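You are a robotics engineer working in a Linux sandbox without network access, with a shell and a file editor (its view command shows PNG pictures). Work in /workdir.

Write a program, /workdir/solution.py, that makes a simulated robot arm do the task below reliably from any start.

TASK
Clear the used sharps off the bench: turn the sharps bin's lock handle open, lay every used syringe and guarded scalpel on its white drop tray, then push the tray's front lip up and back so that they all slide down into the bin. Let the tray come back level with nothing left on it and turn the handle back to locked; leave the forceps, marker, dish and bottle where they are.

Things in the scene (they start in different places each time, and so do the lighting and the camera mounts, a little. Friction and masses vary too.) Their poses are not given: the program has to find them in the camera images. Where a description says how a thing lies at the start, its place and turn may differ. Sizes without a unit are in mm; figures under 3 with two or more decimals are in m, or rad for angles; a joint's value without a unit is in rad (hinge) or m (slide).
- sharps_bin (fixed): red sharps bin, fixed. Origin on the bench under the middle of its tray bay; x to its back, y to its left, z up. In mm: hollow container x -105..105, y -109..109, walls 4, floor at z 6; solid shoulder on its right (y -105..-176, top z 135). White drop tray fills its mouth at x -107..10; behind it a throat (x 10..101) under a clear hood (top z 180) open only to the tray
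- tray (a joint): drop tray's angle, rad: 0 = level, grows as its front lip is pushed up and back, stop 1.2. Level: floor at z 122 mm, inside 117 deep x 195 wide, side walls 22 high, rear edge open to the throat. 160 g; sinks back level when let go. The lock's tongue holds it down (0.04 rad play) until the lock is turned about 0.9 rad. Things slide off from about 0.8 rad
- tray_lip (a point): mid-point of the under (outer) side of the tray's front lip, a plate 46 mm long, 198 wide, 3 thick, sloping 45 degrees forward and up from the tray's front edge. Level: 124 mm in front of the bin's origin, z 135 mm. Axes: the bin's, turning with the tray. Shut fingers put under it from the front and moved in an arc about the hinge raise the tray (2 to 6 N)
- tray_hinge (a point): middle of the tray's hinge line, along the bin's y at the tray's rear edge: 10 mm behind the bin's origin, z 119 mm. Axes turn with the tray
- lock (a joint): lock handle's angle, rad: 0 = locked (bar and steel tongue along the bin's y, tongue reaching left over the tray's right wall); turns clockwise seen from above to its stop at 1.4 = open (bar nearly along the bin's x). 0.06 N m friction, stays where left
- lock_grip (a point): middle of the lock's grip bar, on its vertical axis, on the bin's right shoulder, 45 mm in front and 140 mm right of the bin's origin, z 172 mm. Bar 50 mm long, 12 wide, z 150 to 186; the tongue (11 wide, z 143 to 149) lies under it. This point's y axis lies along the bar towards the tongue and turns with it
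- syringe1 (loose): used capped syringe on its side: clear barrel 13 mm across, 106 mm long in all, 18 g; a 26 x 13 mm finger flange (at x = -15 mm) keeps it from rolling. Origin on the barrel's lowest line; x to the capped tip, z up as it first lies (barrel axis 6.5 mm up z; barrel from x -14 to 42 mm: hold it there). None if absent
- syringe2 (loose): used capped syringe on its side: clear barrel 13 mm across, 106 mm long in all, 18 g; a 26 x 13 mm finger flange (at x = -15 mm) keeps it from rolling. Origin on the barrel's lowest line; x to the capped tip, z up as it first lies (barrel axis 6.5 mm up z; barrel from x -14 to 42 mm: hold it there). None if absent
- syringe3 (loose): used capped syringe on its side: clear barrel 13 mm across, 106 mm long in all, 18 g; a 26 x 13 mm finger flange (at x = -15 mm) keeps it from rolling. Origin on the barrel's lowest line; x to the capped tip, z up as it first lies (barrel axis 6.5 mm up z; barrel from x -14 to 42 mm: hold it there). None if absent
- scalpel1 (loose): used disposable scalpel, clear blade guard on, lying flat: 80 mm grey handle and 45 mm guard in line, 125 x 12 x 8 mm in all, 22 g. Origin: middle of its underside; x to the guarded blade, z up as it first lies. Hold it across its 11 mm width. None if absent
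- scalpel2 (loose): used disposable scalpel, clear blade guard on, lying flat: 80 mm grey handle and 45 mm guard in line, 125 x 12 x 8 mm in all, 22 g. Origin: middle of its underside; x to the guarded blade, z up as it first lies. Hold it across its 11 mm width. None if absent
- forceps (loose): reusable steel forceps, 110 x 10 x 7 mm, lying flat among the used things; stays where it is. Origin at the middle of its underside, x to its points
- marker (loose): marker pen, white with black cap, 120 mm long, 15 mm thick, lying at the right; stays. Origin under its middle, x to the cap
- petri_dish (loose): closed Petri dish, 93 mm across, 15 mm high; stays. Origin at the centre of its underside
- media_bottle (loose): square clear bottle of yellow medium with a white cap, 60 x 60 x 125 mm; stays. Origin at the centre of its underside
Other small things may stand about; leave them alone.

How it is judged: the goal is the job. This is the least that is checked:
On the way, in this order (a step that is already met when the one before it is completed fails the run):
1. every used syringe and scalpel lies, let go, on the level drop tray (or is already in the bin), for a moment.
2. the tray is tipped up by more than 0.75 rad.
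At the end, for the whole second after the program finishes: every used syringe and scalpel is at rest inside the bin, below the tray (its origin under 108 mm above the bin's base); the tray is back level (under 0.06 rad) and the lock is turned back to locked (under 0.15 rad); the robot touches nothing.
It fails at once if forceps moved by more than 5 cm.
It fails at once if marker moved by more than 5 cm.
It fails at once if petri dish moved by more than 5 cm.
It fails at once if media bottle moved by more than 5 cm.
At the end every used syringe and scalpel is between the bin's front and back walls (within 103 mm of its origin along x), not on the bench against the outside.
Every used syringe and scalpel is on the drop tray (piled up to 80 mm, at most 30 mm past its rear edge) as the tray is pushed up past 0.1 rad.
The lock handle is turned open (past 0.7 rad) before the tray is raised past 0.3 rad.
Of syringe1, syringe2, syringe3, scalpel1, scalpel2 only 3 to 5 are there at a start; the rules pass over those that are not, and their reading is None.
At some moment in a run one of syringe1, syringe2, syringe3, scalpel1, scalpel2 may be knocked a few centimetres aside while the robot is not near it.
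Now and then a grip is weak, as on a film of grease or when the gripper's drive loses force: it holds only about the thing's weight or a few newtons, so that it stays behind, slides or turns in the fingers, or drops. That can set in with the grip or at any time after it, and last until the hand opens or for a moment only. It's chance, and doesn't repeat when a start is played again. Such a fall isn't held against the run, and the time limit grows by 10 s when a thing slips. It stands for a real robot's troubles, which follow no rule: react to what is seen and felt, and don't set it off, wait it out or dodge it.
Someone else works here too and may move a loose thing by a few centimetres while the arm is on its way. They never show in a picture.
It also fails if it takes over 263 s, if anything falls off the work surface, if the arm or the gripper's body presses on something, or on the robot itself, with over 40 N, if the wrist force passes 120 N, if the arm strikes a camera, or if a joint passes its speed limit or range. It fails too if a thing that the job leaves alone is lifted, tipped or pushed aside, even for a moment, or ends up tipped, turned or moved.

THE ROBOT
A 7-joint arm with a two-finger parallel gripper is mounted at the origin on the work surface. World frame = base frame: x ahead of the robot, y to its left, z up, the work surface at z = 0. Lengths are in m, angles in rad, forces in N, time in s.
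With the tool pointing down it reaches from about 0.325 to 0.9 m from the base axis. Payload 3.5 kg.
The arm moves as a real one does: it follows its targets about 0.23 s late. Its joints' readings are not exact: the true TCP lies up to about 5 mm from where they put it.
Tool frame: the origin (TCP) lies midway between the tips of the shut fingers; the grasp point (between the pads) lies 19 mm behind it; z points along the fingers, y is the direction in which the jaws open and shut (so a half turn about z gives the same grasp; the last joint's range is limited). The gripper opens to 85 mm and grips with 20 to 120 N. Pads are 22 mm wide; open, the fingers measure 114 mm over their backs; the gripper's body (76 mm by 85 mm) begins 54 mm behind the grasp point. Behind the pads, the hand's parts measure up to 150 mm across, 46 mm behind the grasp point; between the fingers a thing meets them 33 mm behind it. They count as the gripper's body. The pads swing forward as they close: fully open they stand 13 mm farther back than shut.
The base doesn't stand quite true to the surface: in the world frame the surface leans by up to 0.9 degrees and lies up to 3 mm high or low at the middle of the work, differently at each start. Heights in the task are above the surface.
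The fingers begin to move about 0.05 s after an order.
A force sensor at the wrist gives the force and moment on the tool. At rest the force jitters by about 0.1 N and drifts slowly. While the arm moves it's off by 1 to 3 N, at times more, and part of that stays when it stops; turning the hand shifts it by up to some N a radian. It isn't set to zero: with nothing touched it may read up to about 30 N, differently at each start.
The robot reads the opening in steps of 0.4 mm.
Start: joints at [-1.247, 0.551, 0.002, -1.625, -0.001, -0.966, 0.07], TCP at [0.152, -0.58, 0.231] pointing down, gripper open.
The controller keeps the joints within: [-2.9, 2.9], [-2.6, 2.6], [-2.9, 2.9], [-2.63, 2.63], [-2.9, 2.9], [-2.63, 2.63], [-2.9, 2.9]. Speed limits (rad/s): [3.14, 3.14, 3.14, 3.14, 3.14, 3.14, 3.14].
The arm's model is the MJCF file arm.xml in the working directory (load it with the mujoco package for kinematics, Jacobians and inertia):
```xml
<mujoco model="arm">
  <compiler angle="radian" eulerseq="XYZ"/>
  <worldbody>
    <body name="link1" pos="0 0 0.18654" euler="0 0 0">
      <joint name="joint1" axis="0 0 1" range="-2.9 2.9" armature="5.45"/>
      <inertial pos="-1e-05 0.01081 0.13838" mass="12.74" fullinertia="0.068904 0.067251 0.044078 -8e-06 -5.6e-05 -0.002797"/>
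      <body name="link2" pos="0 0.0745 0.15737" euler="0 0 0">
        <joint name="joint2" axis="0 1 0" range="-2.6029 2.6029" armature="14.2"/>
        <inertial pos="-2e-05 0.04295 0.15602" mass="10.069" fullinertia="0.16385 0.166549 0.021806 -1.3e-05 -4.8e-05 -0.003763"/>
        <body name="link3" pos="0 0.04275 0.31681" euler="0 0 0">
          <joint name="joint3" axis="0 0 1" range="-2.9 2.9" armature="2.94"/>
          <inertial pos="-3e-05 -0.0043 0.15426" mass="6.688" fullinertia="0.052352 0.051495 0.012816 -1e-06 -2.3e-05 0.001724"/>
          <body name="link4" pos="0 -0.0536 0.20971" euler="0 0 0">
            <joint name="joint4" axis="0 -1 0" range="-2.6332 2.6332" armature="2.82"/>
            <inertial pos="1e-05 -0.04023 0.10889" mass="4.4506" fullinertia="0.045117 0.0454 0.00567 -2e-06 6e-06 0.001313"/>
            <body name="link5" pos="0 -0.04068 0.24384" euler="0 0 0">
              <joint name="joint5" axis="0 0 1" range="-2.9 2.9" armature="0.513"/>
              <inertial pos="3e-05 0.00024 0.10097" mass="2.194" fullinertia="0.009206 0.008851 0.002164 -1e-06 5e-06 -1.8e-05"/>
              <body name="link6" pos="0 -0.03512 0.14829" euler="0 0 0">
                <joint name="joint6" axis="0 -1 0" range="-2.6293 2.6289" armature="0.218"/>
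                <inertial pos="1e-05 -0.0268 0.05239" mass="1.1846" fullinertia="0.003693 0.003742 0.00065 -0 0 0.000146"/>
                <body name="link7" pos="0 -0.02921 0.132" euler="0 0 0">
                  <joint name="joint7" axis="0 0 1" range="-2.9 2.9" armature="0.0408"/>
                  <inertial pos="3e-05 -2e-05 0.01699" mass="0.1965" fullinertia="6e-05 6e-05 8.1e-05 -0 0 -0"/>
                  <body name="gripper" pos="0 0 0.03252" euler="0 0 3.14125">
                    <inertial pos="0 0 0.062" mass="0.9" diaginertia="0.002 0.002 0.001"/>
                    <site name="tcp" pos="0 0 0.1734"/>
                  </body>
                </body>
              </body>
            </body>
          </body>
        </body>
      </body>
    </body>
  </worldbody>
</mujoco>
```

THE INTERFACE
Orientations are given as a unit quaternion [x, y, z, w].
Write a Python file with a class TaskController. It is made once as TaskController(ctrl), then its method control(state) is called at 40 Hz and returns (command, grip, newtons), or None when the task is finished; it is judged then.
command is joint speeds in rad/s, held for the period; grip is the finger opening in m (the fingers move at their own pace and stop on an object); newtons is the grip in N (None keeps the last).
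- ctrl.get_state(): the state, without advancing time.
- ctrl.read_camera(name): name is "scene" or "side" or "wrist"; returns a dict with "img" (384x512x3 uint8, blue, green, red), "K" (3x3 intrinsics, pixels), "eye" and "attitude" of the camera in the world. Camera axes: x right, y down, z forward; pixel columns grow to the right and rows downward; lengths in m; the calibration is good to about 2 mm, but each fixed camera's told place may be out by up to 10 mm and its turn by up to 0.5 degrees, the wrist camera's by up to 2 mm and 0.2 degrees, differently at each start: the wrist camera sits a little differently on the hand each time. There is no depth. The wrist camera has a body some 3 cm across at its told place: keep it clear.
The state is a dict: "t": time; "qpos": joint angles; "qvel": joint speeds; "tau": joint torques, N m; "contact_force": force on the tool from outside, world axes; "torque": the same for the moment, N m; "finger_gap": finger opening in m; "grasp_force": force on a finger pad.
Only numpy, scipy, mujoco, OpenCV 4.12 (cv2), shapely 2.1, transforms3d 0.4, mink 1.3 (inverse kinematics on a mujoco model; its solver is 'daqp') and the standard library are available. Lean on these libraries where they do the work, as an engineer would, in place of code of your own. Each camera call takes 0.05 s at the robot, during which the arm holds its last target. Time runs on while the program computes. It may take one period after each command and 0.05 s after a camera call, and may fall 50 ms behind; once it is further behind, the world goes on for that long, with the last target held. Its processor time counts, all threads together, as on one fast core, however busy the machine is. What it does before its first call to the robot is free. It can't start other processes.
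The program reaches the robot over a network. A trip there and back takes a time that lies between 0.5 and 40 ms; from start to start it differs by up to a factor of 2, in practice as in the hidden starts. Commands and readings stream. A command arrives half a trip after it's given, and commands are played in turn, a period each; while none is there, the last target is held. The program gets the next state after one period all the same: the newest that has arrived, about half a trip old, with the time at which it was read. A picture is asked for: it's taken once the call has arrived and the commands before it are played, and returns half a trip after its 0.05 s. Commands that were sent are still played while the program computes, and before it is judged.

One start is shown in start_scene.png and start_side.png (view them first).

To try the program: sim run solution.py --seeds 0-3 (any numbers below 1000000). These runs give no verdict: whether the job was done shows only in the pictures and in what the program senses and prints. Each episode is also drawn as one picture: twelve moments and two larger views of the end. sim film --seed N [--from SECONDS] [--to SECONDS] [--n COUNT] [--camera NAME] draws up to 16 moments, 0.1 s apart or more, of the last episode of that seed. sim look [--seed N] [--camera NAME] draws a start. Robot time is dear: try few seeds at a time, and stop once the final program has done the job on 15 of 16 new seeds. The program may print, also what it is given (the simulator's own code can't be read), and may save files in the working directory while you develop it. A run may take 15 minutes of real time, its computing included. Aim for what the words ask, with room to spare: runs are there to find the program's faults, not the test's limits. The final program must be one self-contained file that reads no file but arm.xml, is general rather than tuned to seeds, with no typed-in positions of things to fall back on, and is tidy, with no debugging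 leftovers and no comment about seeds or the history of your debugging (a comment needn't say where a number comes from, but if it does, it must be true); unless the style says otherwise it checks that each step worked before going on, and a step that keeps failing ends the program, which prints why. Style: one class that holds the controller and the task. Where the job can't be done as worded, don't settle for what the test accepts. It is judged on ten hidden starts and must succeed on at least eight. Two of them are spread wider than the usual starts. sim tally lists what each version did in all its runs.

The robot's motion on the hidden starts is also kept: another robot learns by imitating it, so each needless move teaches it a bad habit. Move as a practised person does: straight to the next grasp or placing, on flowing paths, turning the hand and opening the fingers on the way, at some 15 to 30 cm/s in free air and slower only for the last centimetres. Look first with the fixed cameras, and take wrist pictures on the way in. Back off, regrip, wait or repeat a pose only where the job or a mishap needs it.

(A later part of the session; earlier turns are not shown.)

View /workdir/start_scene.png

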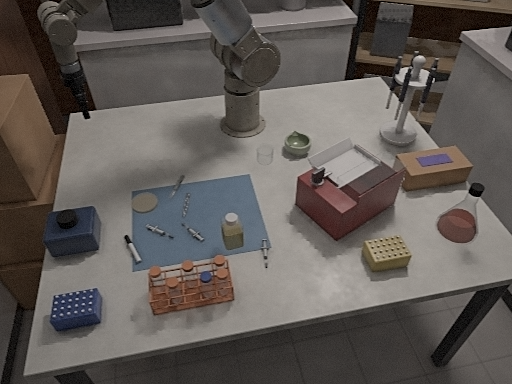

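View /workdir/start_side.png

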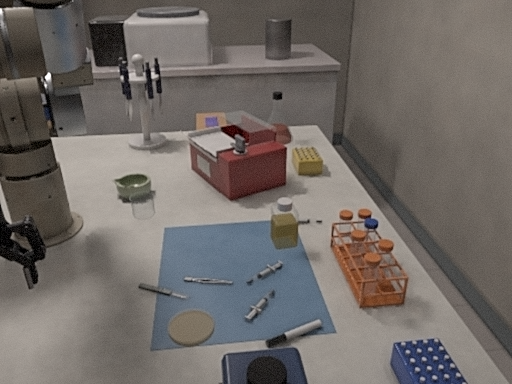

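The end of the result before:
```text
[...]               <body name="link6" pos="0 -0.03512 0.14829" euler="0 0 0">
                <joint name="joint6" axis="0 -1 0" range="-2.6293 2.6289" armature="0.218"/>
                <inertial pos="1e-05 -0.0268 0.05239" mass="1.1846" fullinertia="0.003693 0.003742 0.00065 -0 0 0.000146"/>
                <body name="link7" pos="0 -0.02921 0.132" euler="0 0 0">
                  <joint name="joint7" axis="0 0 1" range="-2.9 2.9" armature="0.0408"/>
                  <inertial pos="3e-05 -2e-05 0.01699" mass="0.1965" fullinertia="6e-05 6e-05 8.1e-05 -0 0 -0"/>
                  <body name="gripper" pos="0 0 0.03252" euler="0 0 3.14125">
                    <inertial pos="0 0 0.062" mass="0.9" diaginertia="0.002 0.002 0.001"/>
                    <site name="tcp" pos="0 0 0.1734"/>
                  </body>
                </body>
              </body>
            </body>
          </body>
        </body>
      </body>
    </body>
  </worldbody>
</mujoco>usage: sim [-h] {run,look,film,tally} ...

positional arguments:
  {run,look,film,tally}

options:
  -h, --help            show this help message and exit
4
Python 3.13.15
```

```bash
cd /workdir; for c in run look film tally; do sim $c --help; done; ls pics; sim tally; pip list 2>/dev/null
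```

```text
usage: sim run [-h] [--seeds SEEDS] [--film] program

positional arguments:
  program

options:
  -h, --help     show this help message and exit
  --seeds SEEDS
  --film
usage: sim look [-h] [--seed SEED] [--camera CAMERA]

options:
  -h, --help       show this help message and exit
  --seed SEED
  --camera CAMERA
usage: sim film [-h] [--seed SEED] [--from START] [--to STOP] [--n N]
                [--camera CAMERA]

options:
  -h, --help       show this help message and exit
  --seed SEED
  --from START
  --to STOP
  --n N
  --camera CAMERA
usage: sim tally [-h] [program]

positional arguments:
  program

options:
  -h, --help  show this help message and exit
no runs yet
```

```bash
cd /workdir; mkdir -p data dev; cat > dev/grab.py <<'E'
import numpy as np, pickle, time, os
class TaskController:
    def __init__(s, ctrl):
        s.c=ctrl
    def control(s, st):
        d={n:s.c.read_camera(n) for n in ('scene','side','wrist')}
        d['more']=[{n:s.c.read_camera(n)['img'] for n in ('scene','side')} for k in range(2)]
        d['st']=st
        k=len(os.listdir('/workdir/data'))
        pickle.dump(d,open('/workdir/data/start_%d.pkl'%time.time_ns(),'wb'))
        for n in ('scene','side','wrist'): print(n,d[n]['K'].tolist() if hasattr(d[n]['K'],'tolist') else d[n]['K'],d[n]['eye'],d[n]['attitude'])
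        print(st)
        return None
E
time sim run dev/grab.py --seeds 0-1; ls data pics; sim look --seed 2; sim look --seed 2 --camera wrist
```

```text
seed 0: ran (1.67 s)
  peaks (forces smoothed over 0.04 s; joint_speed as a share of its limit): {'wrist_N': 0.15, 'joint_speed': 0.0}
  printed:
    scene [[413.41491273137393, 0.0, 252.98306622865445], [0.0, 413.41491273137393, 197.53123902873293], [0.0, 0.0, 1.0]] [ 1.46924611 -0.25962822  1.07708488] [ 0.71075546  0.59279817 -0.23613292 -0.29607136]
    side [[447.5176620049439, 0.0, 254.84749721503712], [0.0, 447.5176620049439, 183.9854183378804], [0.0, 0.0, 1.0]] [ 0.45639603 -1.10793609  0.62030652] [ 0.84613174 -0.04441841  0.03032235 -0.53025337]
    wrist [[292.94632432487793, 0.0, 254.13714686064674], [0.0, 292.94632432487793, 189.36587473853533], [0.0, 0.0, 1.0]] [ 0.15675734 -0.65742995  0.37051901] [-0.12720639  0.97954629  0.15470341 -0.01935069]
    {'t': 0.0, 'qpos': array([-1.24710308e+00,  5.51416953e-01,  3.26899454e-03, -1.63006165e+00,
            9.29202913e-05, -9.65575536e-01,  7.03132091e-02]), 'qvel': array([-0.0060136 , -0.00154658, -0.0044866 , -0.00058242,  0.00116678,
            0.00581701,  0.00078258]), 'tau': array([-6.03037171e-01, -6.93902577e+01, -5.66803985e+00,  1.72009405e+01,
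           -1.23118910e+00, -2.26219106e-02,  1.93591126e-02]), 'contact_force': array([  6.81806967,  13.29912505, -22.28845985]), 'torque': array([ 0.45774287, -0.0174931 ,  0.12810435]), 'grasp_force': 0.0, 'finger_gap': 0.08557000000000001}
seed 1: ran (1.68 s)
  peaks (forces smoothed over 0.04 s; joint_speed as a share of its limit): {'wrist_N': 0.17, 'joint_speed': 0.0}
  printed:
    scene [[413.41491273137393, 0.0, 252.98306622865445], [0.0, 413.41491273137393, 197.53123902873293], [0.0, 0.0, 1.0]] [ 1.48624853 -0.27002988  1.02252496] [ 0.71554194  0.57867766 -0.2435695  -0.30627733]
    side [[447.5176620049439, 0.0, 254.84749721503712], [0.0, 447.5176620049439, 183.9854183378804], [0.0, 0.0, 1.0]] [ 0.46389213 -1.08828027  0.64302899] [ 0.85197875 -0.06325856  0.01588187 -0.51949816]
    wrist [[292.94632432487793, 0.0, 254.13714686064674], [0.0, 292.94632432487793, 189.36587473853533], [0.0, 0.0, 1.0]] [ 0.15730976 -0.65965519  0.37272047] [-0.12715744  0.9799768   0.15205797 -0.01883703]
    {'t': 0.0, 'qpos': array([-1.24732115e+00,  5.51428197e-01,  3.17129433e-03, -1.62457358e+00,
            5.16237120e-05, -9.65620024e-01,  7.02970506e-02]), 'qvel': array([-5.57950590e-03, -6.36728199e-05,  2.24218444e-03,  3.57126179e-03,
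            1.04457993e-03,  2.25815647e-03,  1.66096029e-03]), 'tau': array([ 7.30098759e-01, -6.97725418e+01, -5.36658416e+00,  1.90326024e+01,
           -1.17347108e+00, -3.99971477e-02,  1.90293042e-02]), 'contact_force': array([  2.03427696, -12.53955772,  -5.7436335 ]), 'torque': array([ 0.0355385 , -0.01992618,  0.04343722]), 'grasp_force': 0.0, 'finger_gap': 0.08557000000000001}
2 run
data:
start_1799224070609083049.pkl
start_1799224070638132840.pkl

pics:
picture: /workdir/pics/look_1.png
picture: /workdir/pics/look_2.png

real	0m2.883s
user	0m0.022s
sys	0m0.000s
```

```bash
cd /workdir; rm data/*; sed -i 's/k=len.*//' dev/grab.py; sim run dev/grab.py --seeds 0-15 | grep -E "seed|picture"; ls data pics
cat > dev/sheet.py <<'E'
import pickle,glob,cv2,numpy as np
fs=sorted(glob.glob('/workdir/data/start_*.pkl'))
D=[pickle.load(open(f,'rb')) for f in fs]
for n in ('scene','side'):
  for h in range(len(D)//8):
    ims=[d[n]['img'] for d in D[h*8:h*8+8]]+[D[h*8]['wrist']['img']]
    cv2.imwrite('/workdir/pics/sheet_%s%d.png'%(n,h),np.vstack([np.hstack(ims[i*3:i*3+3]) for i in range(3)]))
for d in D: print(d['scene']['eye'])
E
python dev/sheet.py
```

```text
seed 0: ran (1.67 s)
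seed 1: ran (1.68 s)
seed 2: ran (1.67 s)
seed 3: ran (1.67 s)
seed 4: ran (1.68 s)
seed 5: ran (1.67 s)
seed 6: ran (1.67 s)
seed 7: ran (1.67 s)
seed 8: ran (1.67 s)
seed 9: ran (1.68 s)
seed 10: ran (1.68 s)
seed 11: ran (1.68 s)
seed 12: ran (1.68 s)
seed 13: ran (1.67 s)
seed 14: ran (1.67 s)
seed 15: ran (1.67 s)
data:
start_1799224083627925901.pkl
start_1799224083664897157.pkl
start_1799224085257973557.pkl
start_1799224085807028799.pkl
start_1799224087549907286.pkl
start_1799224087556937431.pkl
start_1799224089177266440.pkl
start_1799224089706655728.pkl
start_1799224091495854728.pkl
start_1799224091732799438.pkl
start_1799224093133607540.pkl
start_1799224093530976664.pkl
start_1799224095378422525.pkl
start_1799224095575482036.pkl
start_1799224096579953405.pkl
start_1799224096977095209.pkl

pics:
look_1.png
look_2.png
[ 1.48624853 -0.27002988  1.02252496]
[ 1.46924611 -0.25962822  1.07708488]
[ 1.48418898 -0.25226058  1.05801368]
[ 1.47165679 -0.26038366  1.070067  ]
[ 1.47749242 -0.27394971  1.05676441]
[ 1.49400193 -0.22910856  1.05777094]
[ 1.48294464 -0.25583603  1.06025261]
[ 1.45484095 -0.27714635  1.03993969]
[ 1.50994299 -0.24773219  1.0291073 ]
[ 1.48456183 -0.23584461  1.03779271]
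[ 1.4828172  -0.24809863  1.05040586]
[ 1.45678625 -0.22792569  1.06143504]
[ 1.46415265 -0.23384065  1.07932794]
[ 1.50044059 -0.25077993  1.05466333]
[ 1.47926505 -0.25173089  1.06030021]
[ 1.46678402 -0.28663096  1.04096285]
```

View /workdir/pics/sheet_scene0.png

View /workdir/pics/sheet_scene1.png

View /workdir/pics/sheet_side0.png

View /workdir/pics/sheet_side1.png

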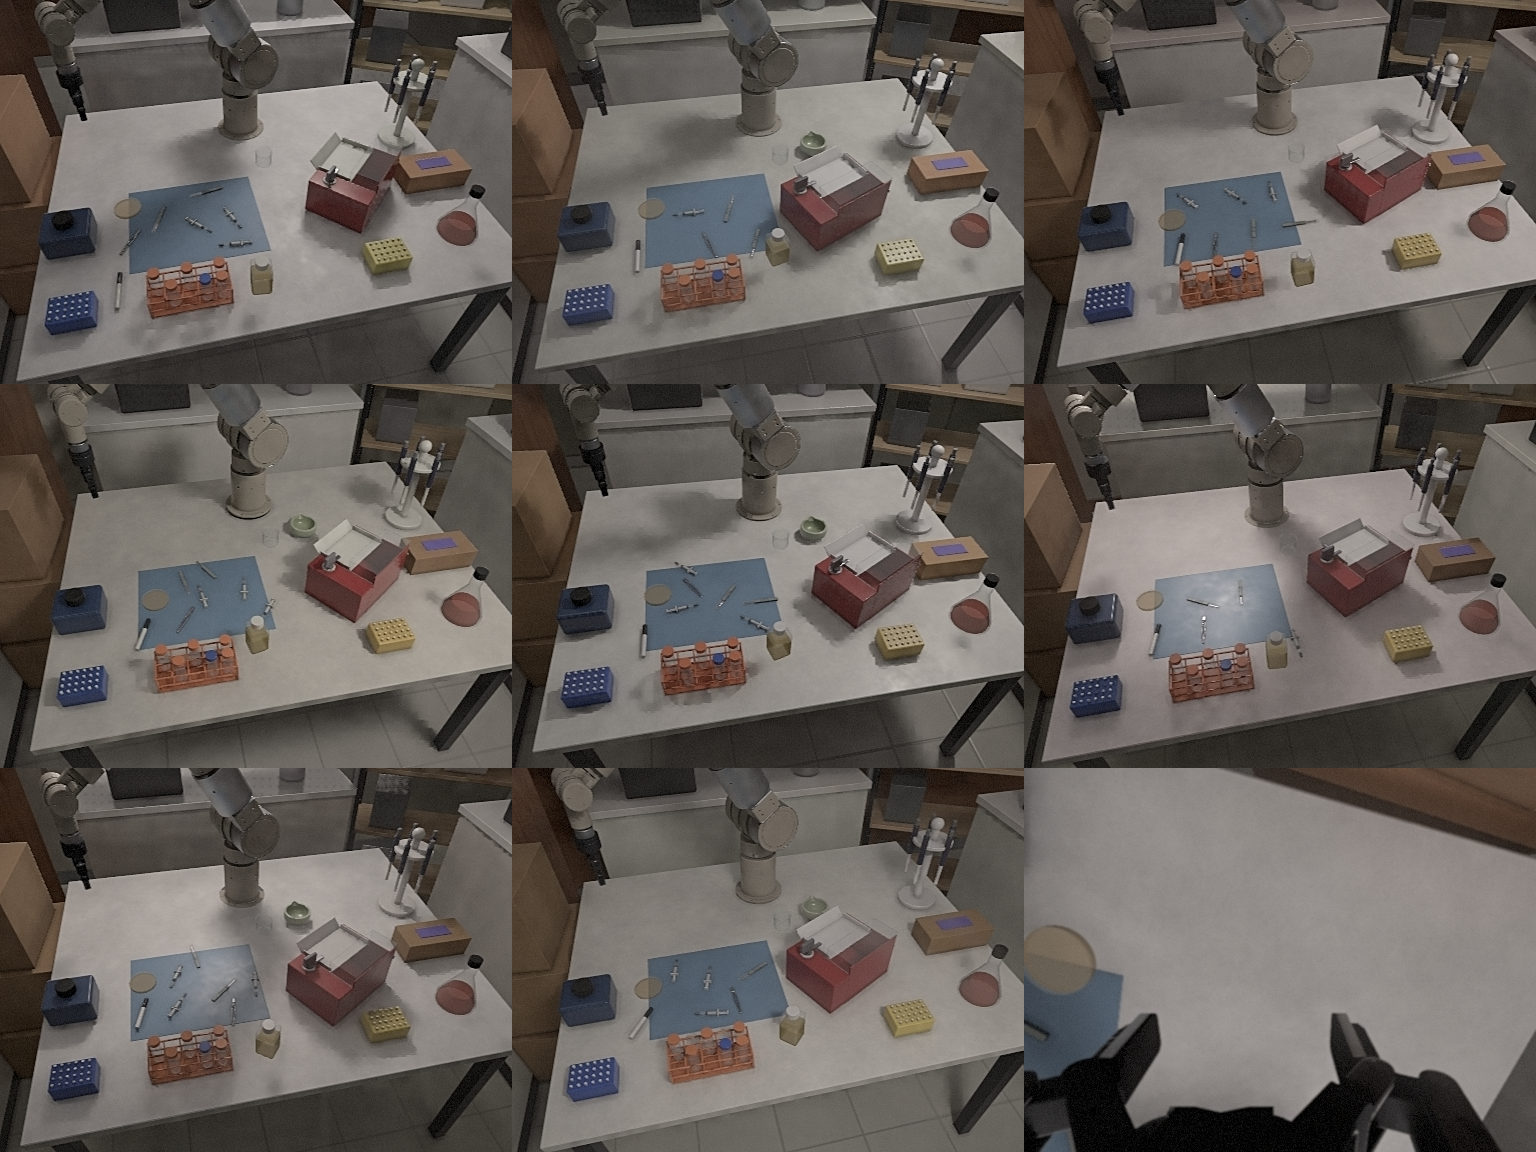

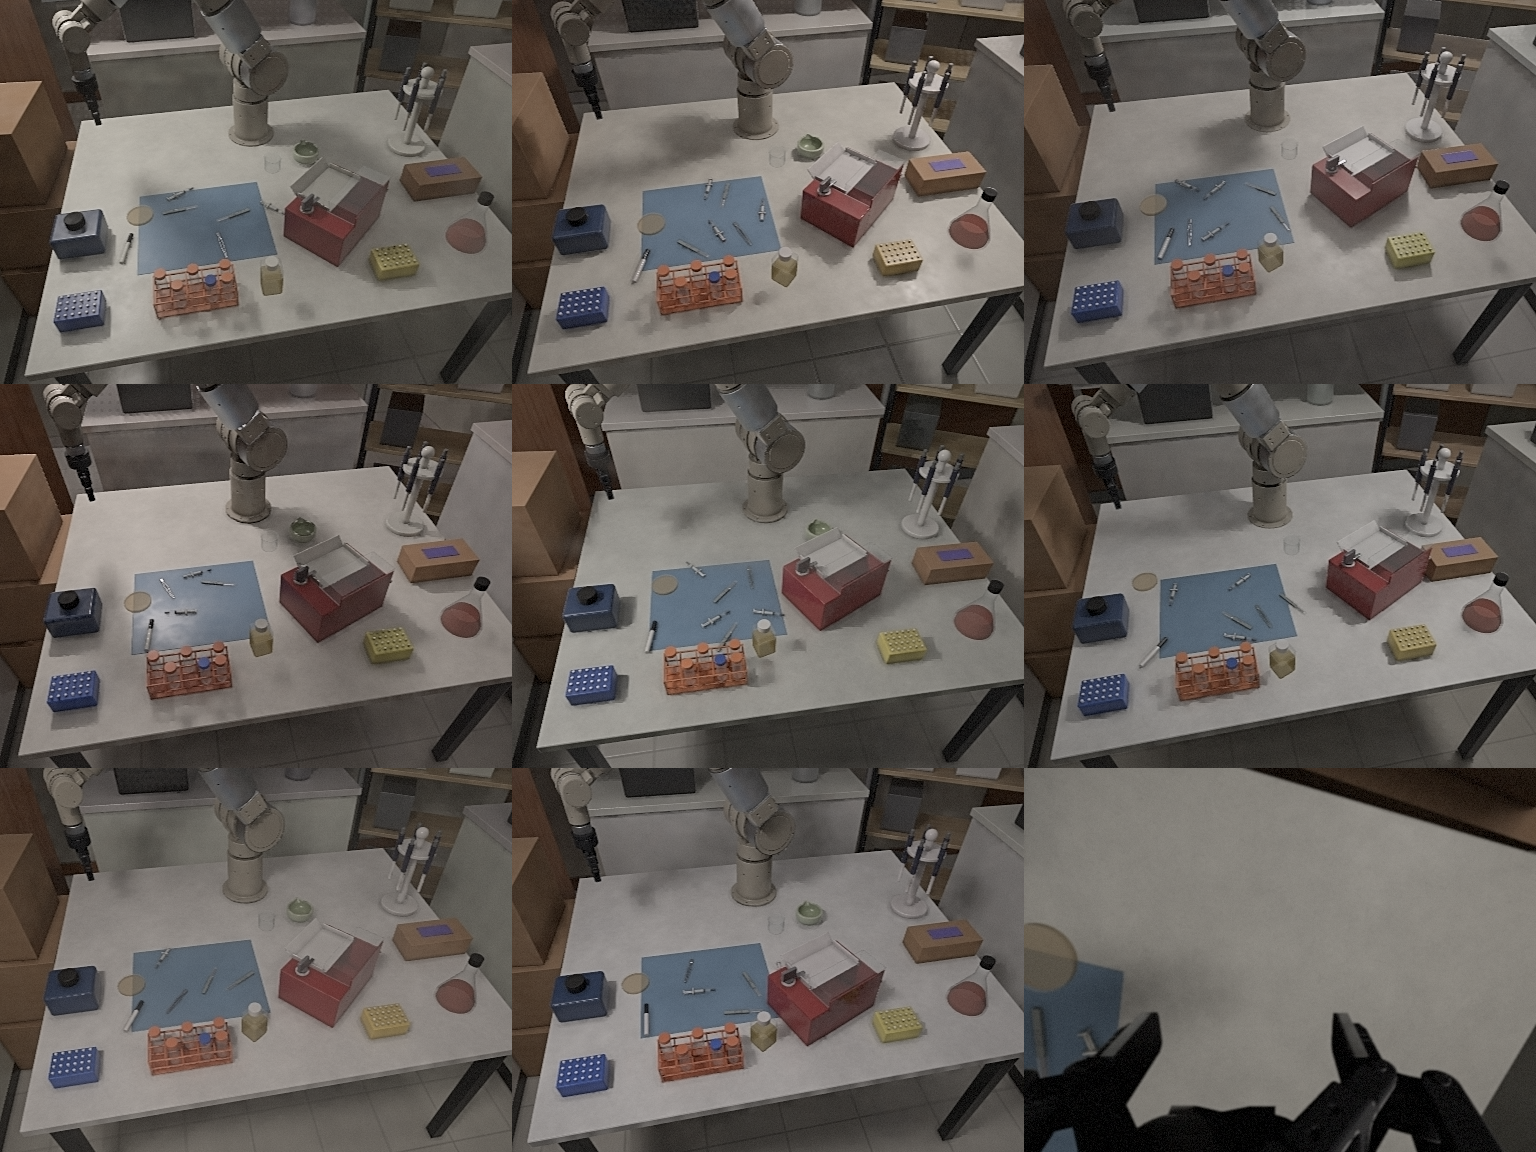

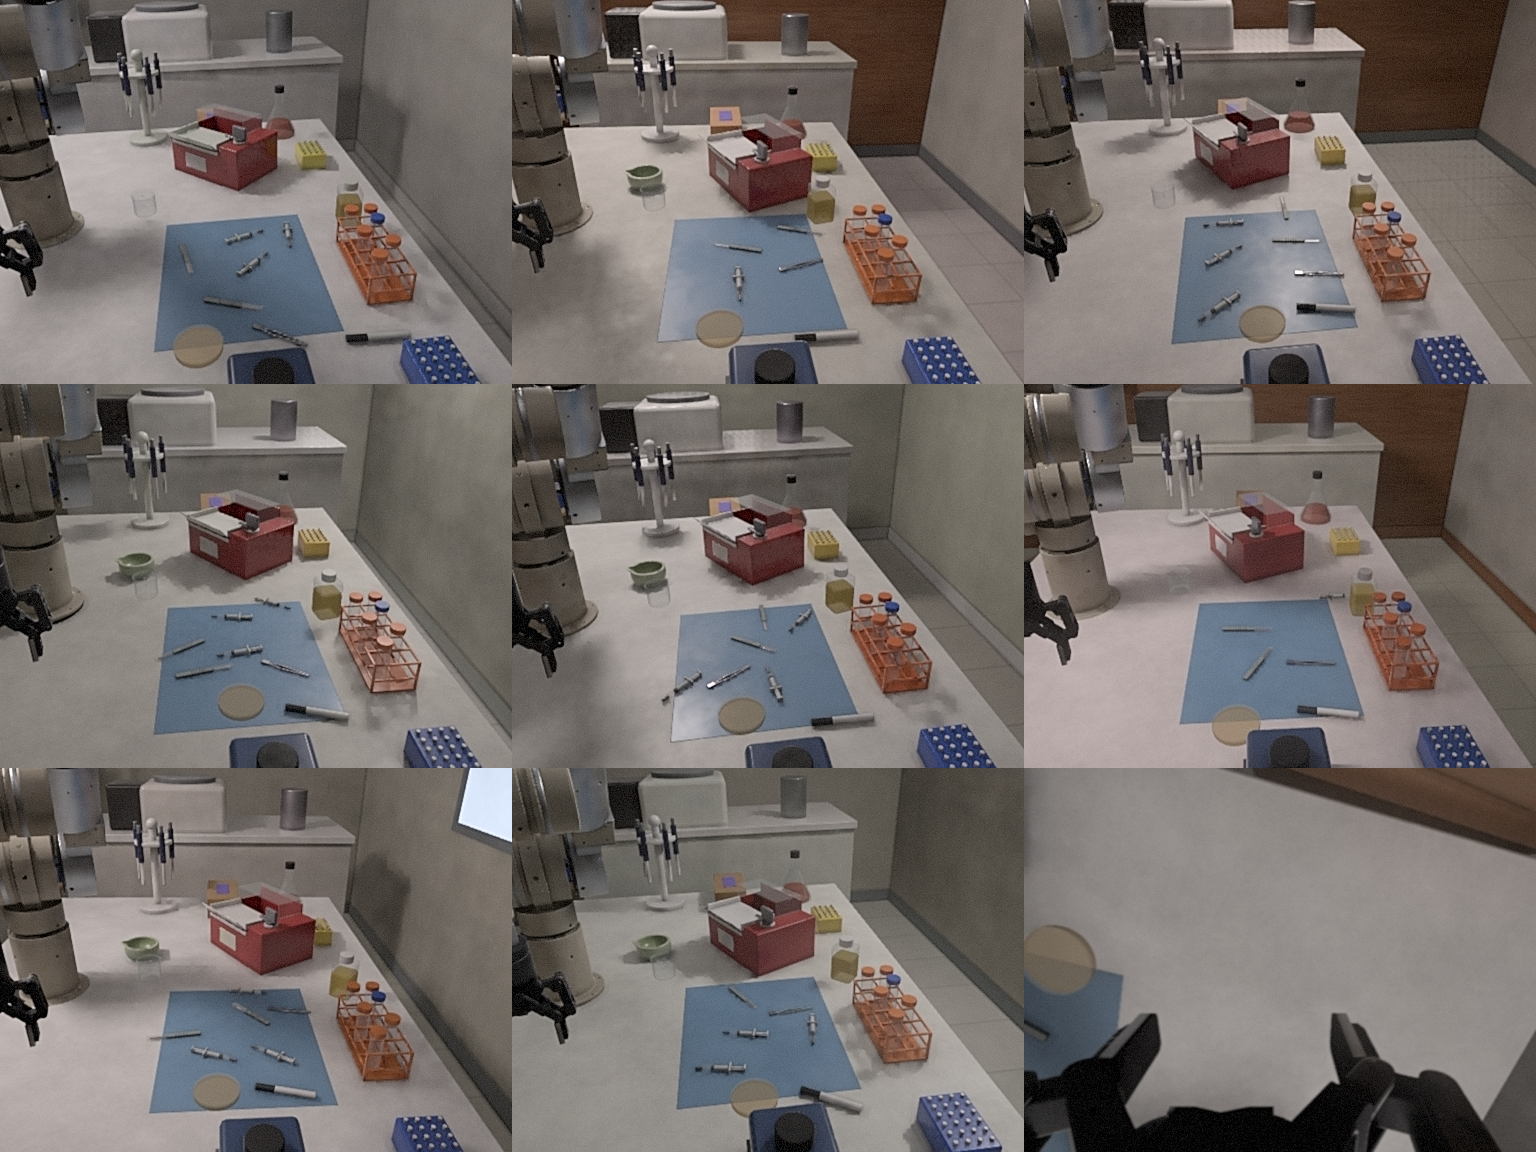

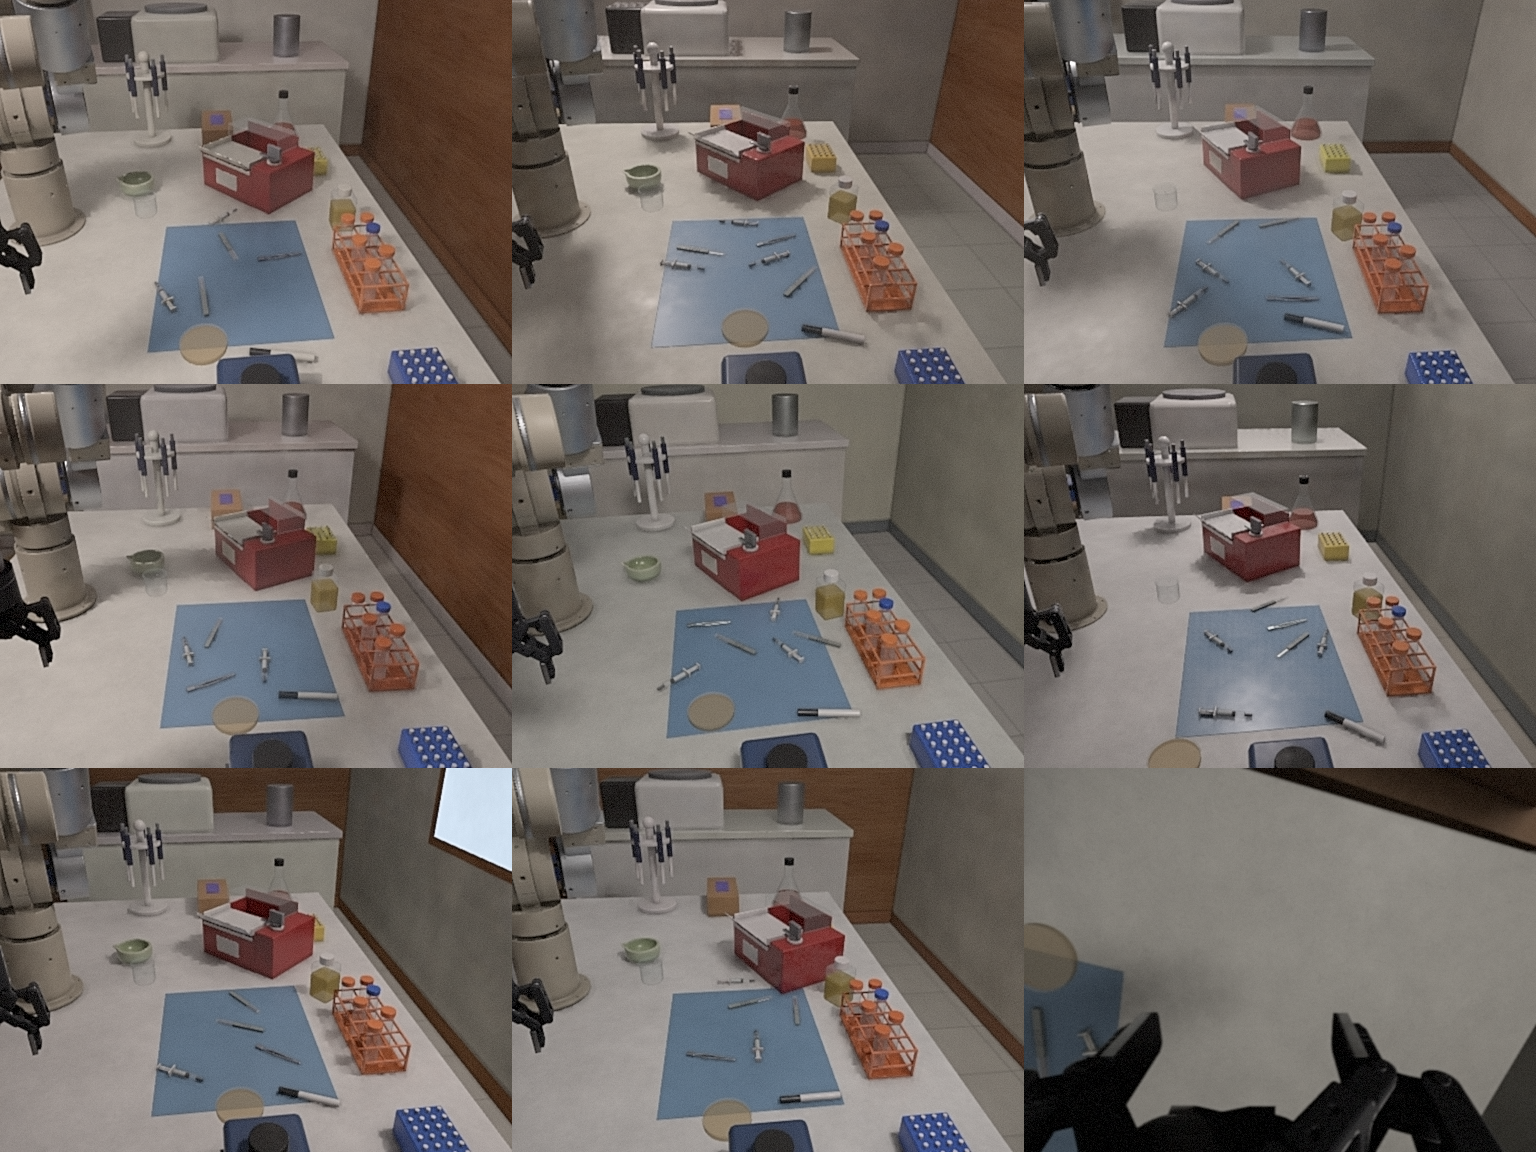

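```bash
cd /workdir; cat > dev/util.py <<'E'
import pickle,glob,cv2,numpy as np
from scipy.spatial.transform import Rotation as Rot
def starts():
    return [pickle.load(open(f,'rb')) for f in sorted(glob.glob('/workdir/data/start_*.pkl'))]
def proj(c,P):
    R=Rot.from_quat(c['attitude']).as_matrix(); p=(np.asarray(P)-c['eye'])@R; K=np.array(c['K'])
    return p[...,:2]/p[...,2:]*K[0,0]+K[:2,2]
def ortho(c,x0,x1,y0,y1,res,z=0,img=None):
    X,Y=np.meshgrid(np.arange(x0,x1,res),np.arange(y1,y0,-res))
    uv=proj(c,np.dstack([X,Y,X*0+z])).astype(np.float32)
    return cv2.remap(c['img'] if img is None else img,uv[...,0],uv[...,1],cv2.INTER_CUBIC)
E
cat > dev/o.py <<'E'
from util import *
D=starts()
ims=[]
for n in('scene','side'):
    im=ortho(D[1][n],0,1.1,-.7,.8,.0015)
    for x in np.arange(0,1.1,.1): cv2.line(im,(int(x/.0015),0),(int(x/.0015),999),(0,255,255),1);cv2.putText(im,'%.1f'%x,(int(x/.0015),12),0,.4,(0,0,255))
    for y in np.arange(-.7,.8,.1): cv2.line(im,(0,int((.8-y)/.0015)),(999,int((.8-y)/.0015)),(0,255,255),1);cv2.putText(im,'%.1f'%y,(0,int((.8-y)/.0015)),0,.4,(0,0,255))
    ims.append(im)
cv2.imwrite('../pics/a.png',np.hstack(ims))
ims=[np.vstack([ortho(D[k][n],.3,.8,-.45,.15,.001) for n in ('scene','side')]) for k in (0,5,8,15)]
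cv2.imwrite('../pics/b.png',np.hstack(ims))
ims=[np.vstack([cv2.resize(D[k]['scene']['img'][115:255,265:415],None,fx=4,fy=4,interpolation=cv2.INTER_CUBIC),cv2.resize(D[k]['side']['img'][85:225,160:310],None,fx=4,fy=4,interpolation=cv2.INTER_CUBIC)]) for k in (0,1,7)]
cv2.imwrite('../pics/c.png',np.hstack(ims))
E
cd dev; python o.py
```

View /workdir/pics/a.png

View /workdir/pics/b.png

View /workdir/pics/c.png

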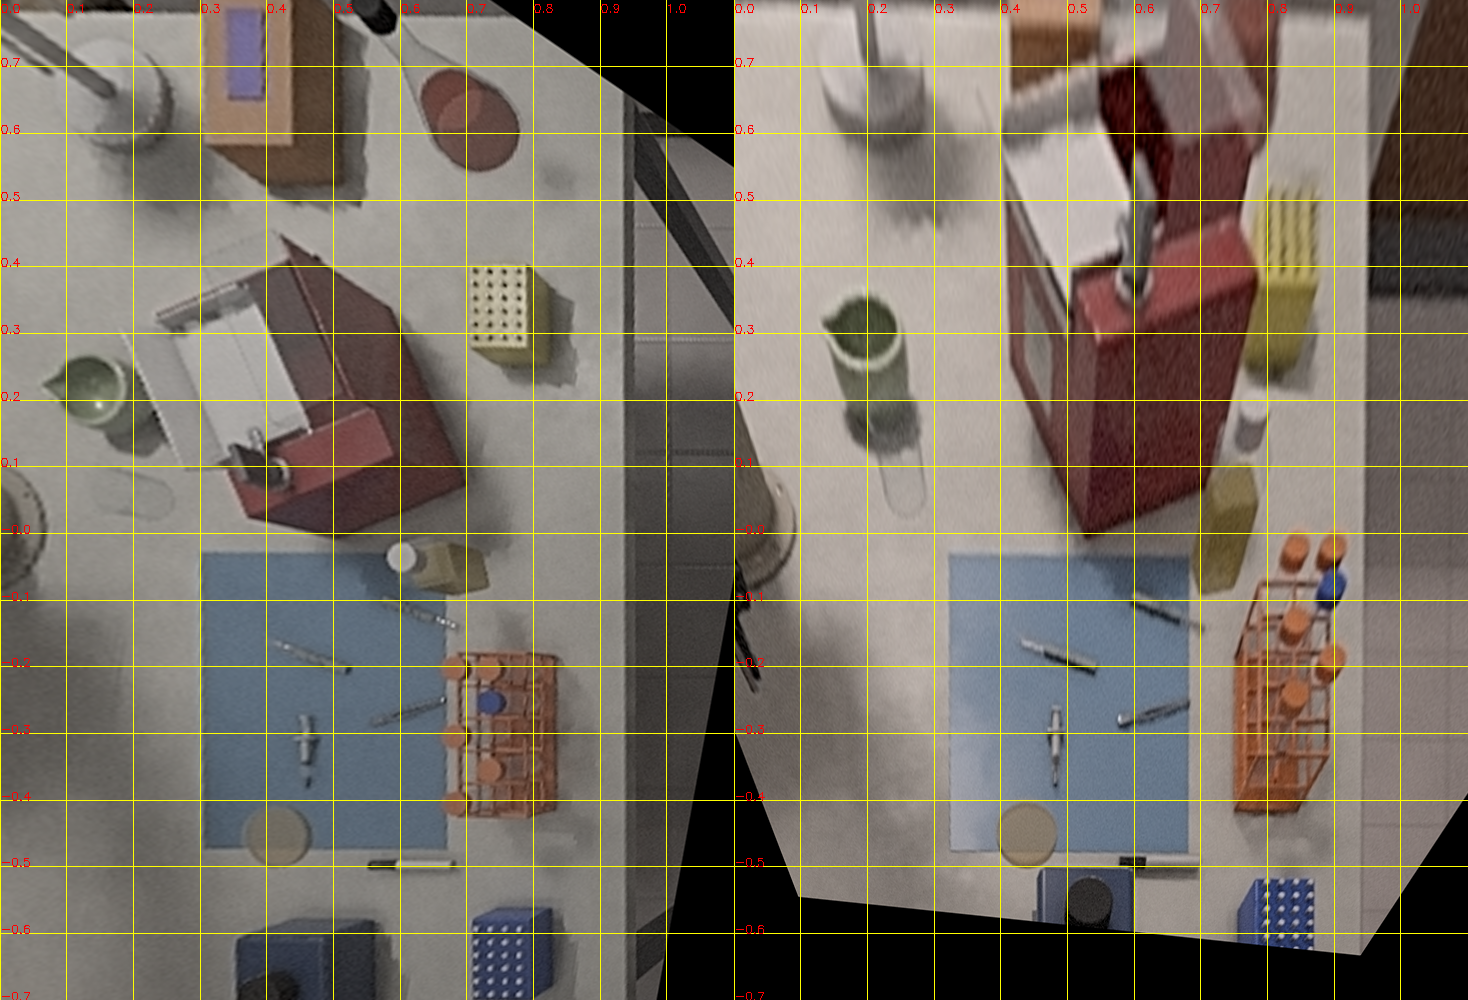

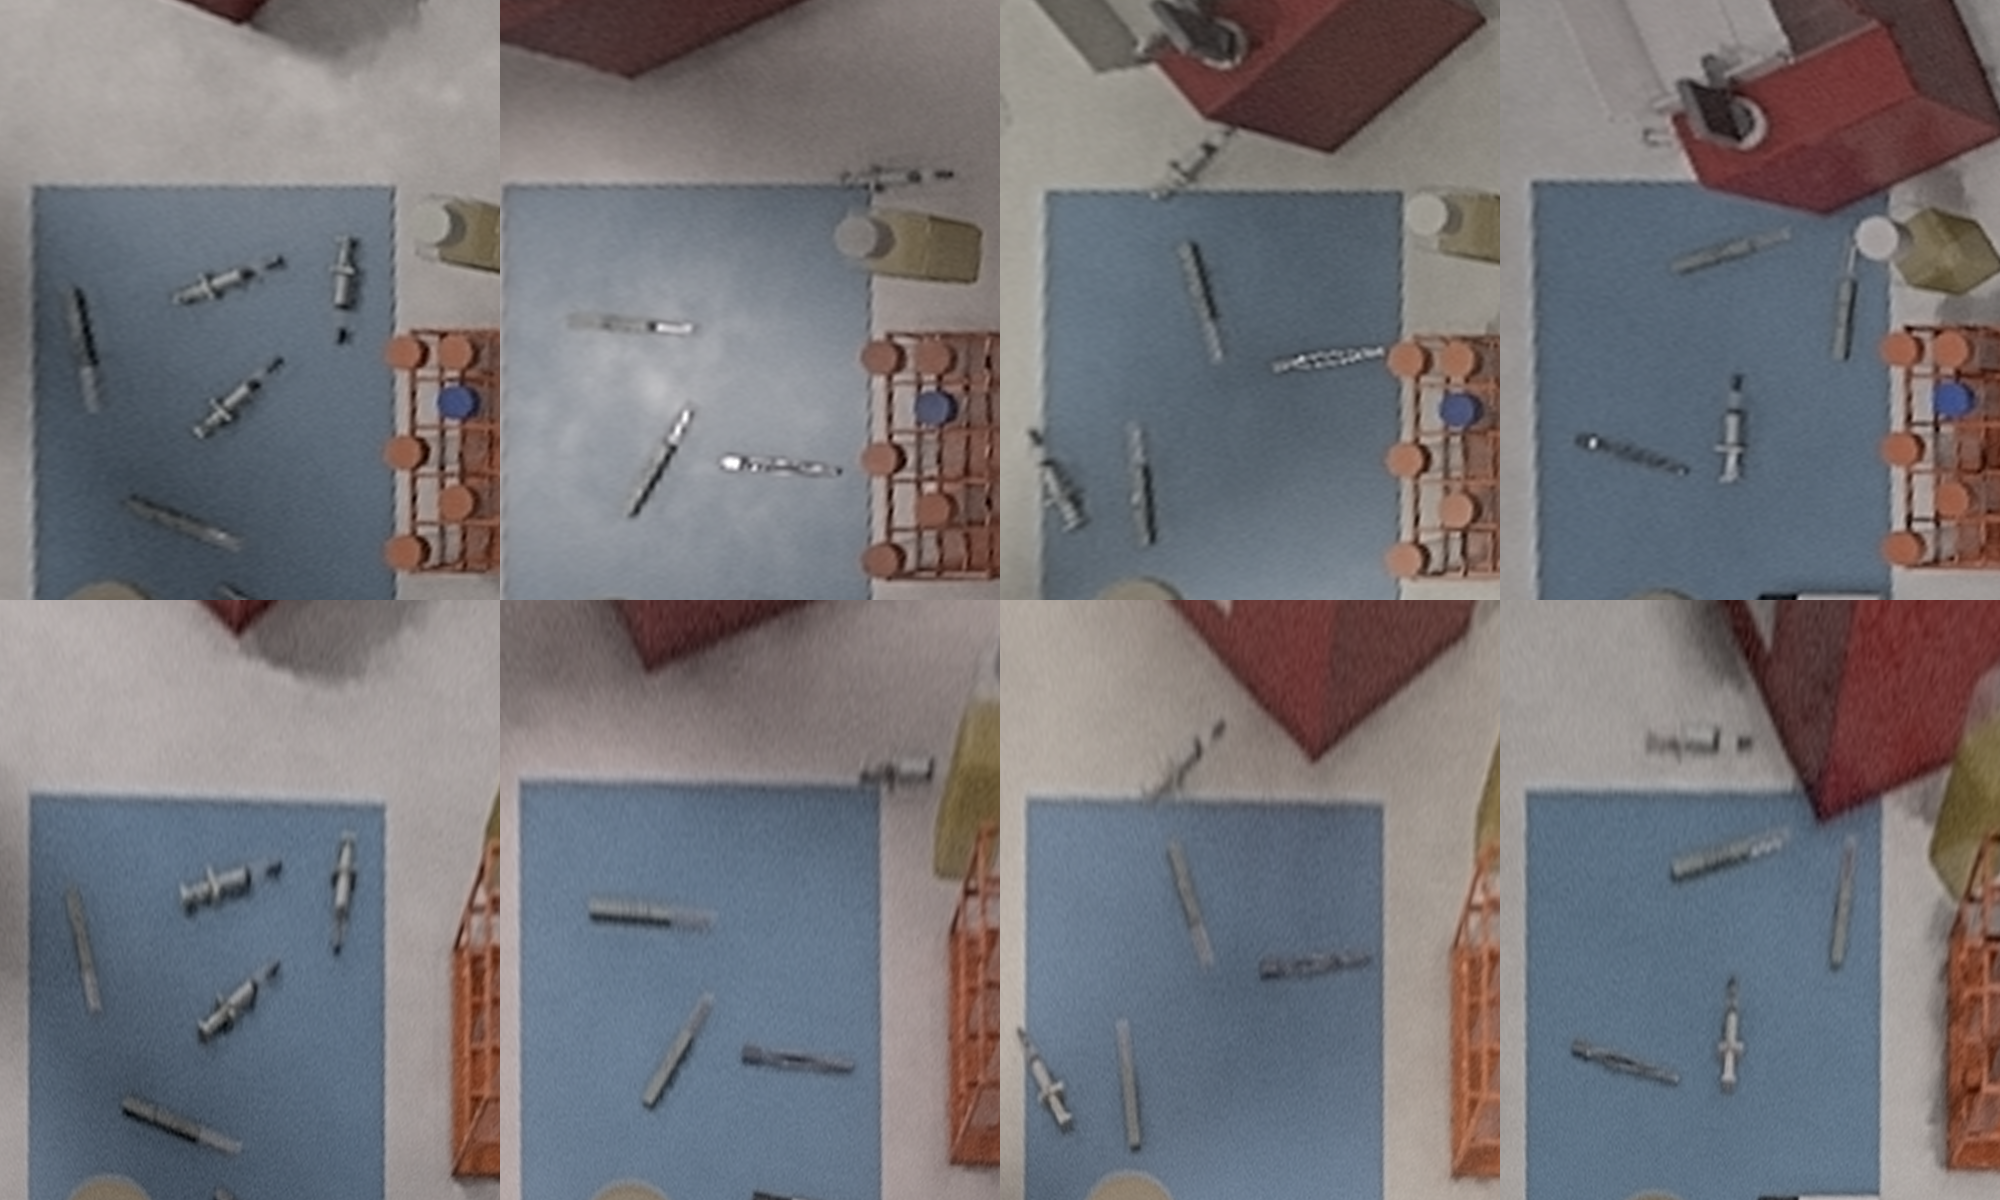

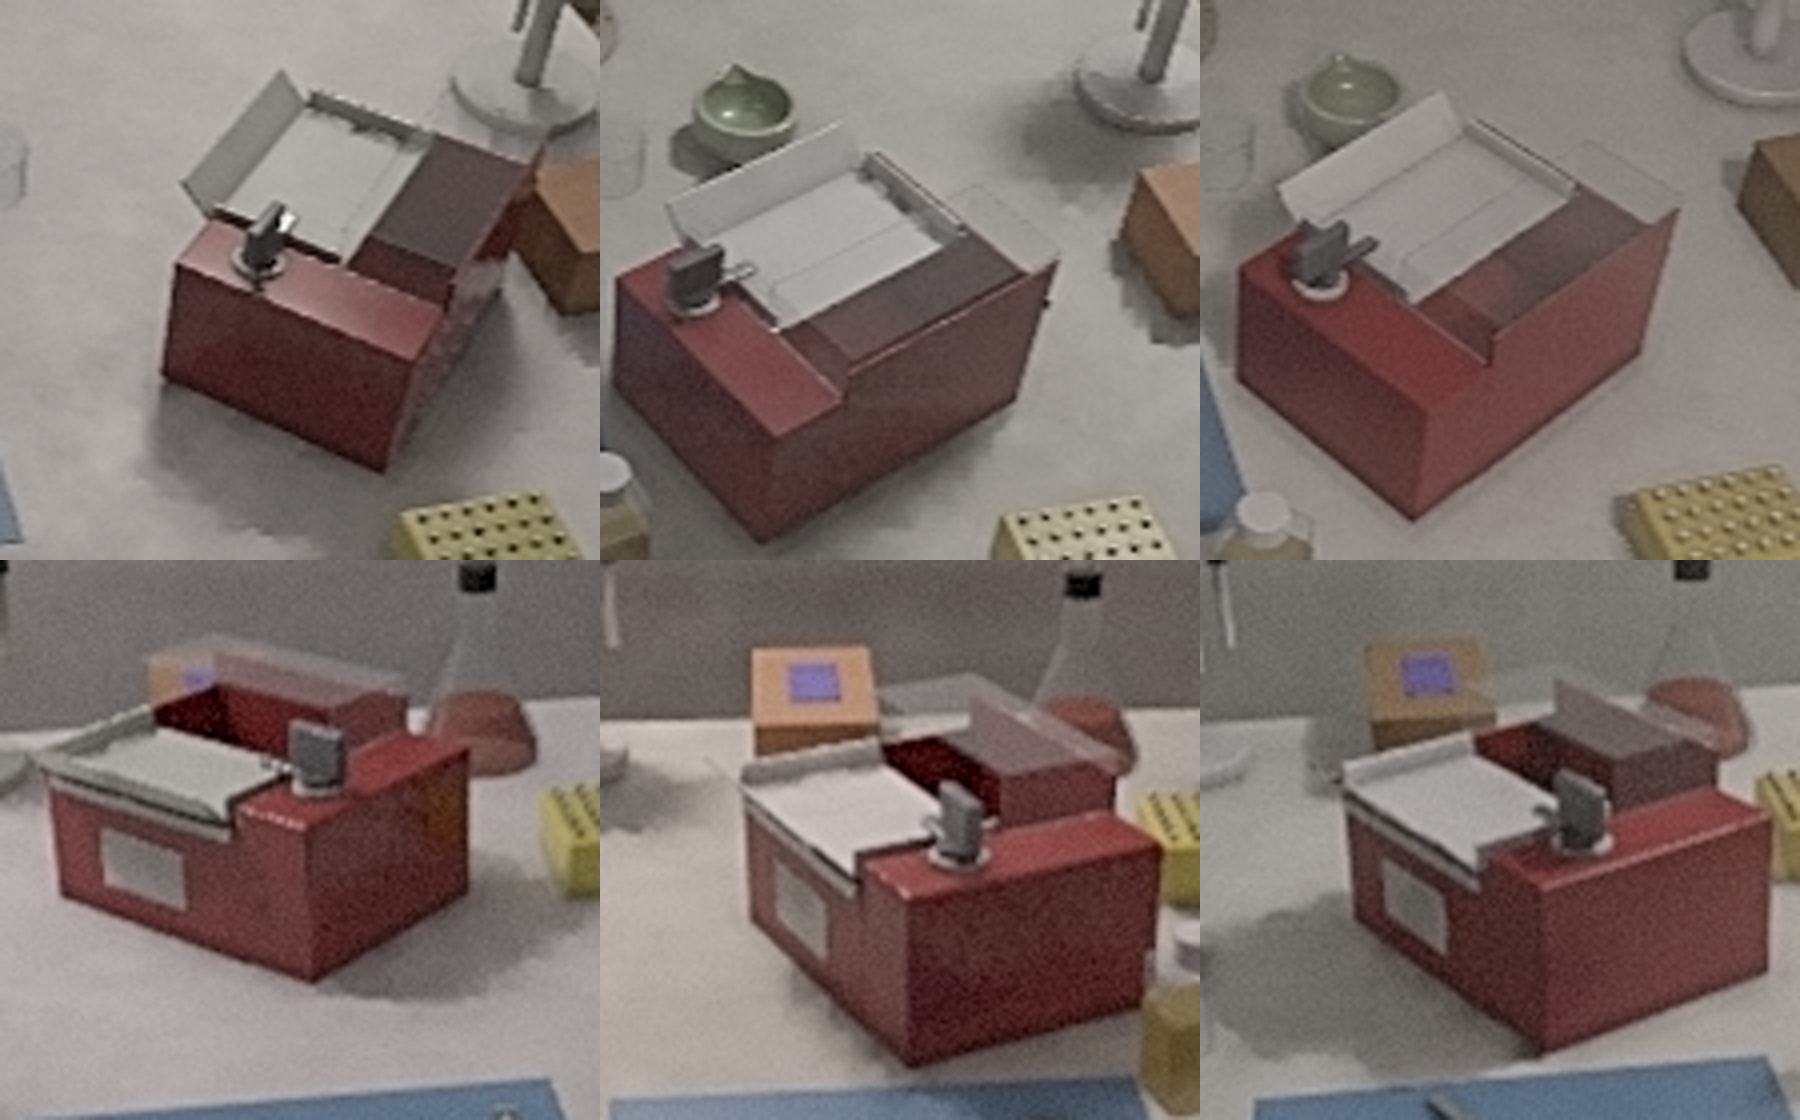

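```bash
cd /workdir; cat > dev/explore.py <<'E'
import numpy as np, pickle, time, mujoco
from scipy.spatial.transform import Rotation as Rot
class TaskController:
    def __init__(s, ctrl):
        s.c=ctrl; s.m=mujoco.MjModel.from_xml_path('arm.xml'); s.d=mujoco.MjData(s.m)
        s.g=s.run(); s.log=[]; s.pics=[]; s.grip=.085; s.q=None
    def fk(s,q):
        s.d.qpos[:]=q; mujoco.mj_kinematics(s.m,s.d); mujoco.mj_comPos(s.m,s.d)
        return s.d.site_xpos[0].copy(), s.d.site_xmat[0].reshape(3,3).copy()
    def step(s,p,yaw):
        R=Rot.from_euler('z',yaw).as_matrix()@np.diag([1,-1,-1.])
        q=s.q.copy()
        for i in range(2):
            a,B=s.fk(q); J=np.zeros((6,7)); mujoco.mj_jacSite(s.m,s.d,J[:3],J[3:],0)
            e=np.r_[p-a,Rot.from_matrix(R@B.T).as_rotvec()]
            idx=[0,1,3,4,5,6]; q[idx]+=np.linalg.solve(J[:,idx],e)
        v=np.clip((q-s.q)*40,-2,2); s.q+=v/40; s.p=np.r_[p,yaw]
        return v
    def pic(s,n='wrist'):
        a=s.st; c=s.c.read_camera(n); c['before']=a; c['after']=s.c.get_state(); c['name']=n; s.pics.append(c)
    def go(s,g,T,every=0,stop=None):
        a=s.p.copy(); n=int(T*40)
        for i in range(1,n+1):
            u=i/n; u=u*u*(3-2*u) if stop is None else u
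            p=a+(np.array(g)-a)*u
            if every and i%every==0: s.pic()
            if stop and stop(): return
            yield s.step(p[:3],p[3])
    def run(s):
        s.q=s.st['qpos'].copy(); p,R=s.fk(s.q); y=np.arctan2(R[1,0],R[0,0]); s.p=np.r_[p,y]; print(p,R,y)
        s.pic('scene'); s.pic('side'); s.pic()
        y0=y+1.3
        yield from s.go([.42,-.38,.25,y0-.3],1.6,16)
        yield from s.go([.48,.08,.30,y0+.4],2.2,11)
        yield from s.go(s.p,.8); s.pic()
        yield from s.go([.52,.14,.25,y0+.4],.8); yield from s.go(s.p,.8); s.pic()
        s.grip=.035
        yield from s.go([.48,-.15,.2,y0],1.6,16)
        yield from s.go([.48,-.22,.1,y0],1,20);yield from s.go(s.p,.8); s.pic()
        yield from s.go([.48,-.30,.05,y0+.8],1);yield from s.go(s.p,.8); s.pic()
        if TOUCH:
            yield from s.go([.26,-.35,.08,y0-.8],1.5); yield from s.go([.26,-.35,.02,y0-.8],.6);yield from s.go(s.p,.6)
            f=s.st['contact_force'][2]
            yield from s.go([.26,-.35,-.02,y0-.8],2,stop=lambda:s.st['contact_force'][2]-f>3)
            yield from s.go(s.p,.8); s.pic()
            yield from s.go(s.p+[0,0,.03,0],.6); s.grip=0
            yield from s.go(s.p,1); s.pic()
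        pickle.dump(dict(log=s.log,pics=s.pics),open('/workdir/data/ex_%d.pkl'%time.time_ns(),'wb'))
    def control(s, st):
        s.st=st
        v=next(s.g,None)
        if v is None: return None
        s.log.append(dict(st,qt=s.q.copy(),p=s.p.copy(),grip=s.grip))
        return v,s.grip,40
TOUCH=True
E
sim run dev/explore.py --seeds 0-1; ls data pics
```

```text
seed 0: ran (20.47 s)
  peaks (forces smoothed over 0.04 s; joint_speed as a share of its limit): {'wrist_N': 77.79, 'joint_speed': 0.42}
  printed:
    [ 0.15204022 -0.57730808  0.22934319] [[ 2.53656575e-01 -9.67294339e-01 -5.62761040e-05]
     [-9.67278299e-01 -2.53652703e-01  5.74446085e-03]
     [-5.57085905e-03 -1.40268561e-03 -9.99983499e-01]] -1.314333655697518
seed 1: ran (20.47 s)
  peaks (forces smoothed over 0.04 s; joint_speed as a share of its limit): {'wrist_N': 81.83, 'joint_speed': 0.42}
  printed:
    [ 0.15282733 -0.58025822  0.23110804] [[ 2.53399453e-01 -9.67360398e-01  1.60544582e-03]
     [-9.67361719e-01 -2.53398851e-01  5.71460905e-04]
     [-1.45990522e-04 -1.69785471e-03 -9.99998548e-01]] -1.3146035289954894
seed 0 drawn, picture: /workdir/pics/film_20_0.png
seed 1 drawn, picture: /workdir/pics/film_20_1.png
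2 run
data:
ex_1799224258678873067.pkl
ex_1799224258940334314.pkl
start_1799224083627925901.pkl
start_1799224083664897157.pkl
start_1799224085257973557.pkl
start_1799224085807028799.pkl
start_1799224087549907286.pkl
start_1799224087556937431.pkl
start_1799224089177266440.pkl
start_1799224089706655728.pkl
start_1799224091495854728.pkl
start_1799224091732799438.pkl
start_1799224093133607540.pkl
start_1799224093530976664.pkl
start_1799224095378422525.pkl
start_1799224095575482036.pkl
start_1799224096579953405.pkl
start_1799224096977095209.pkl

pics:
a.png
b.png
c.png
film_20_0.png
film_20_1.png
look_1.png
look_2.png
sheet_scene0.png
sheet_scene1.png
sheet_side0.png
sheet_side1.png
```

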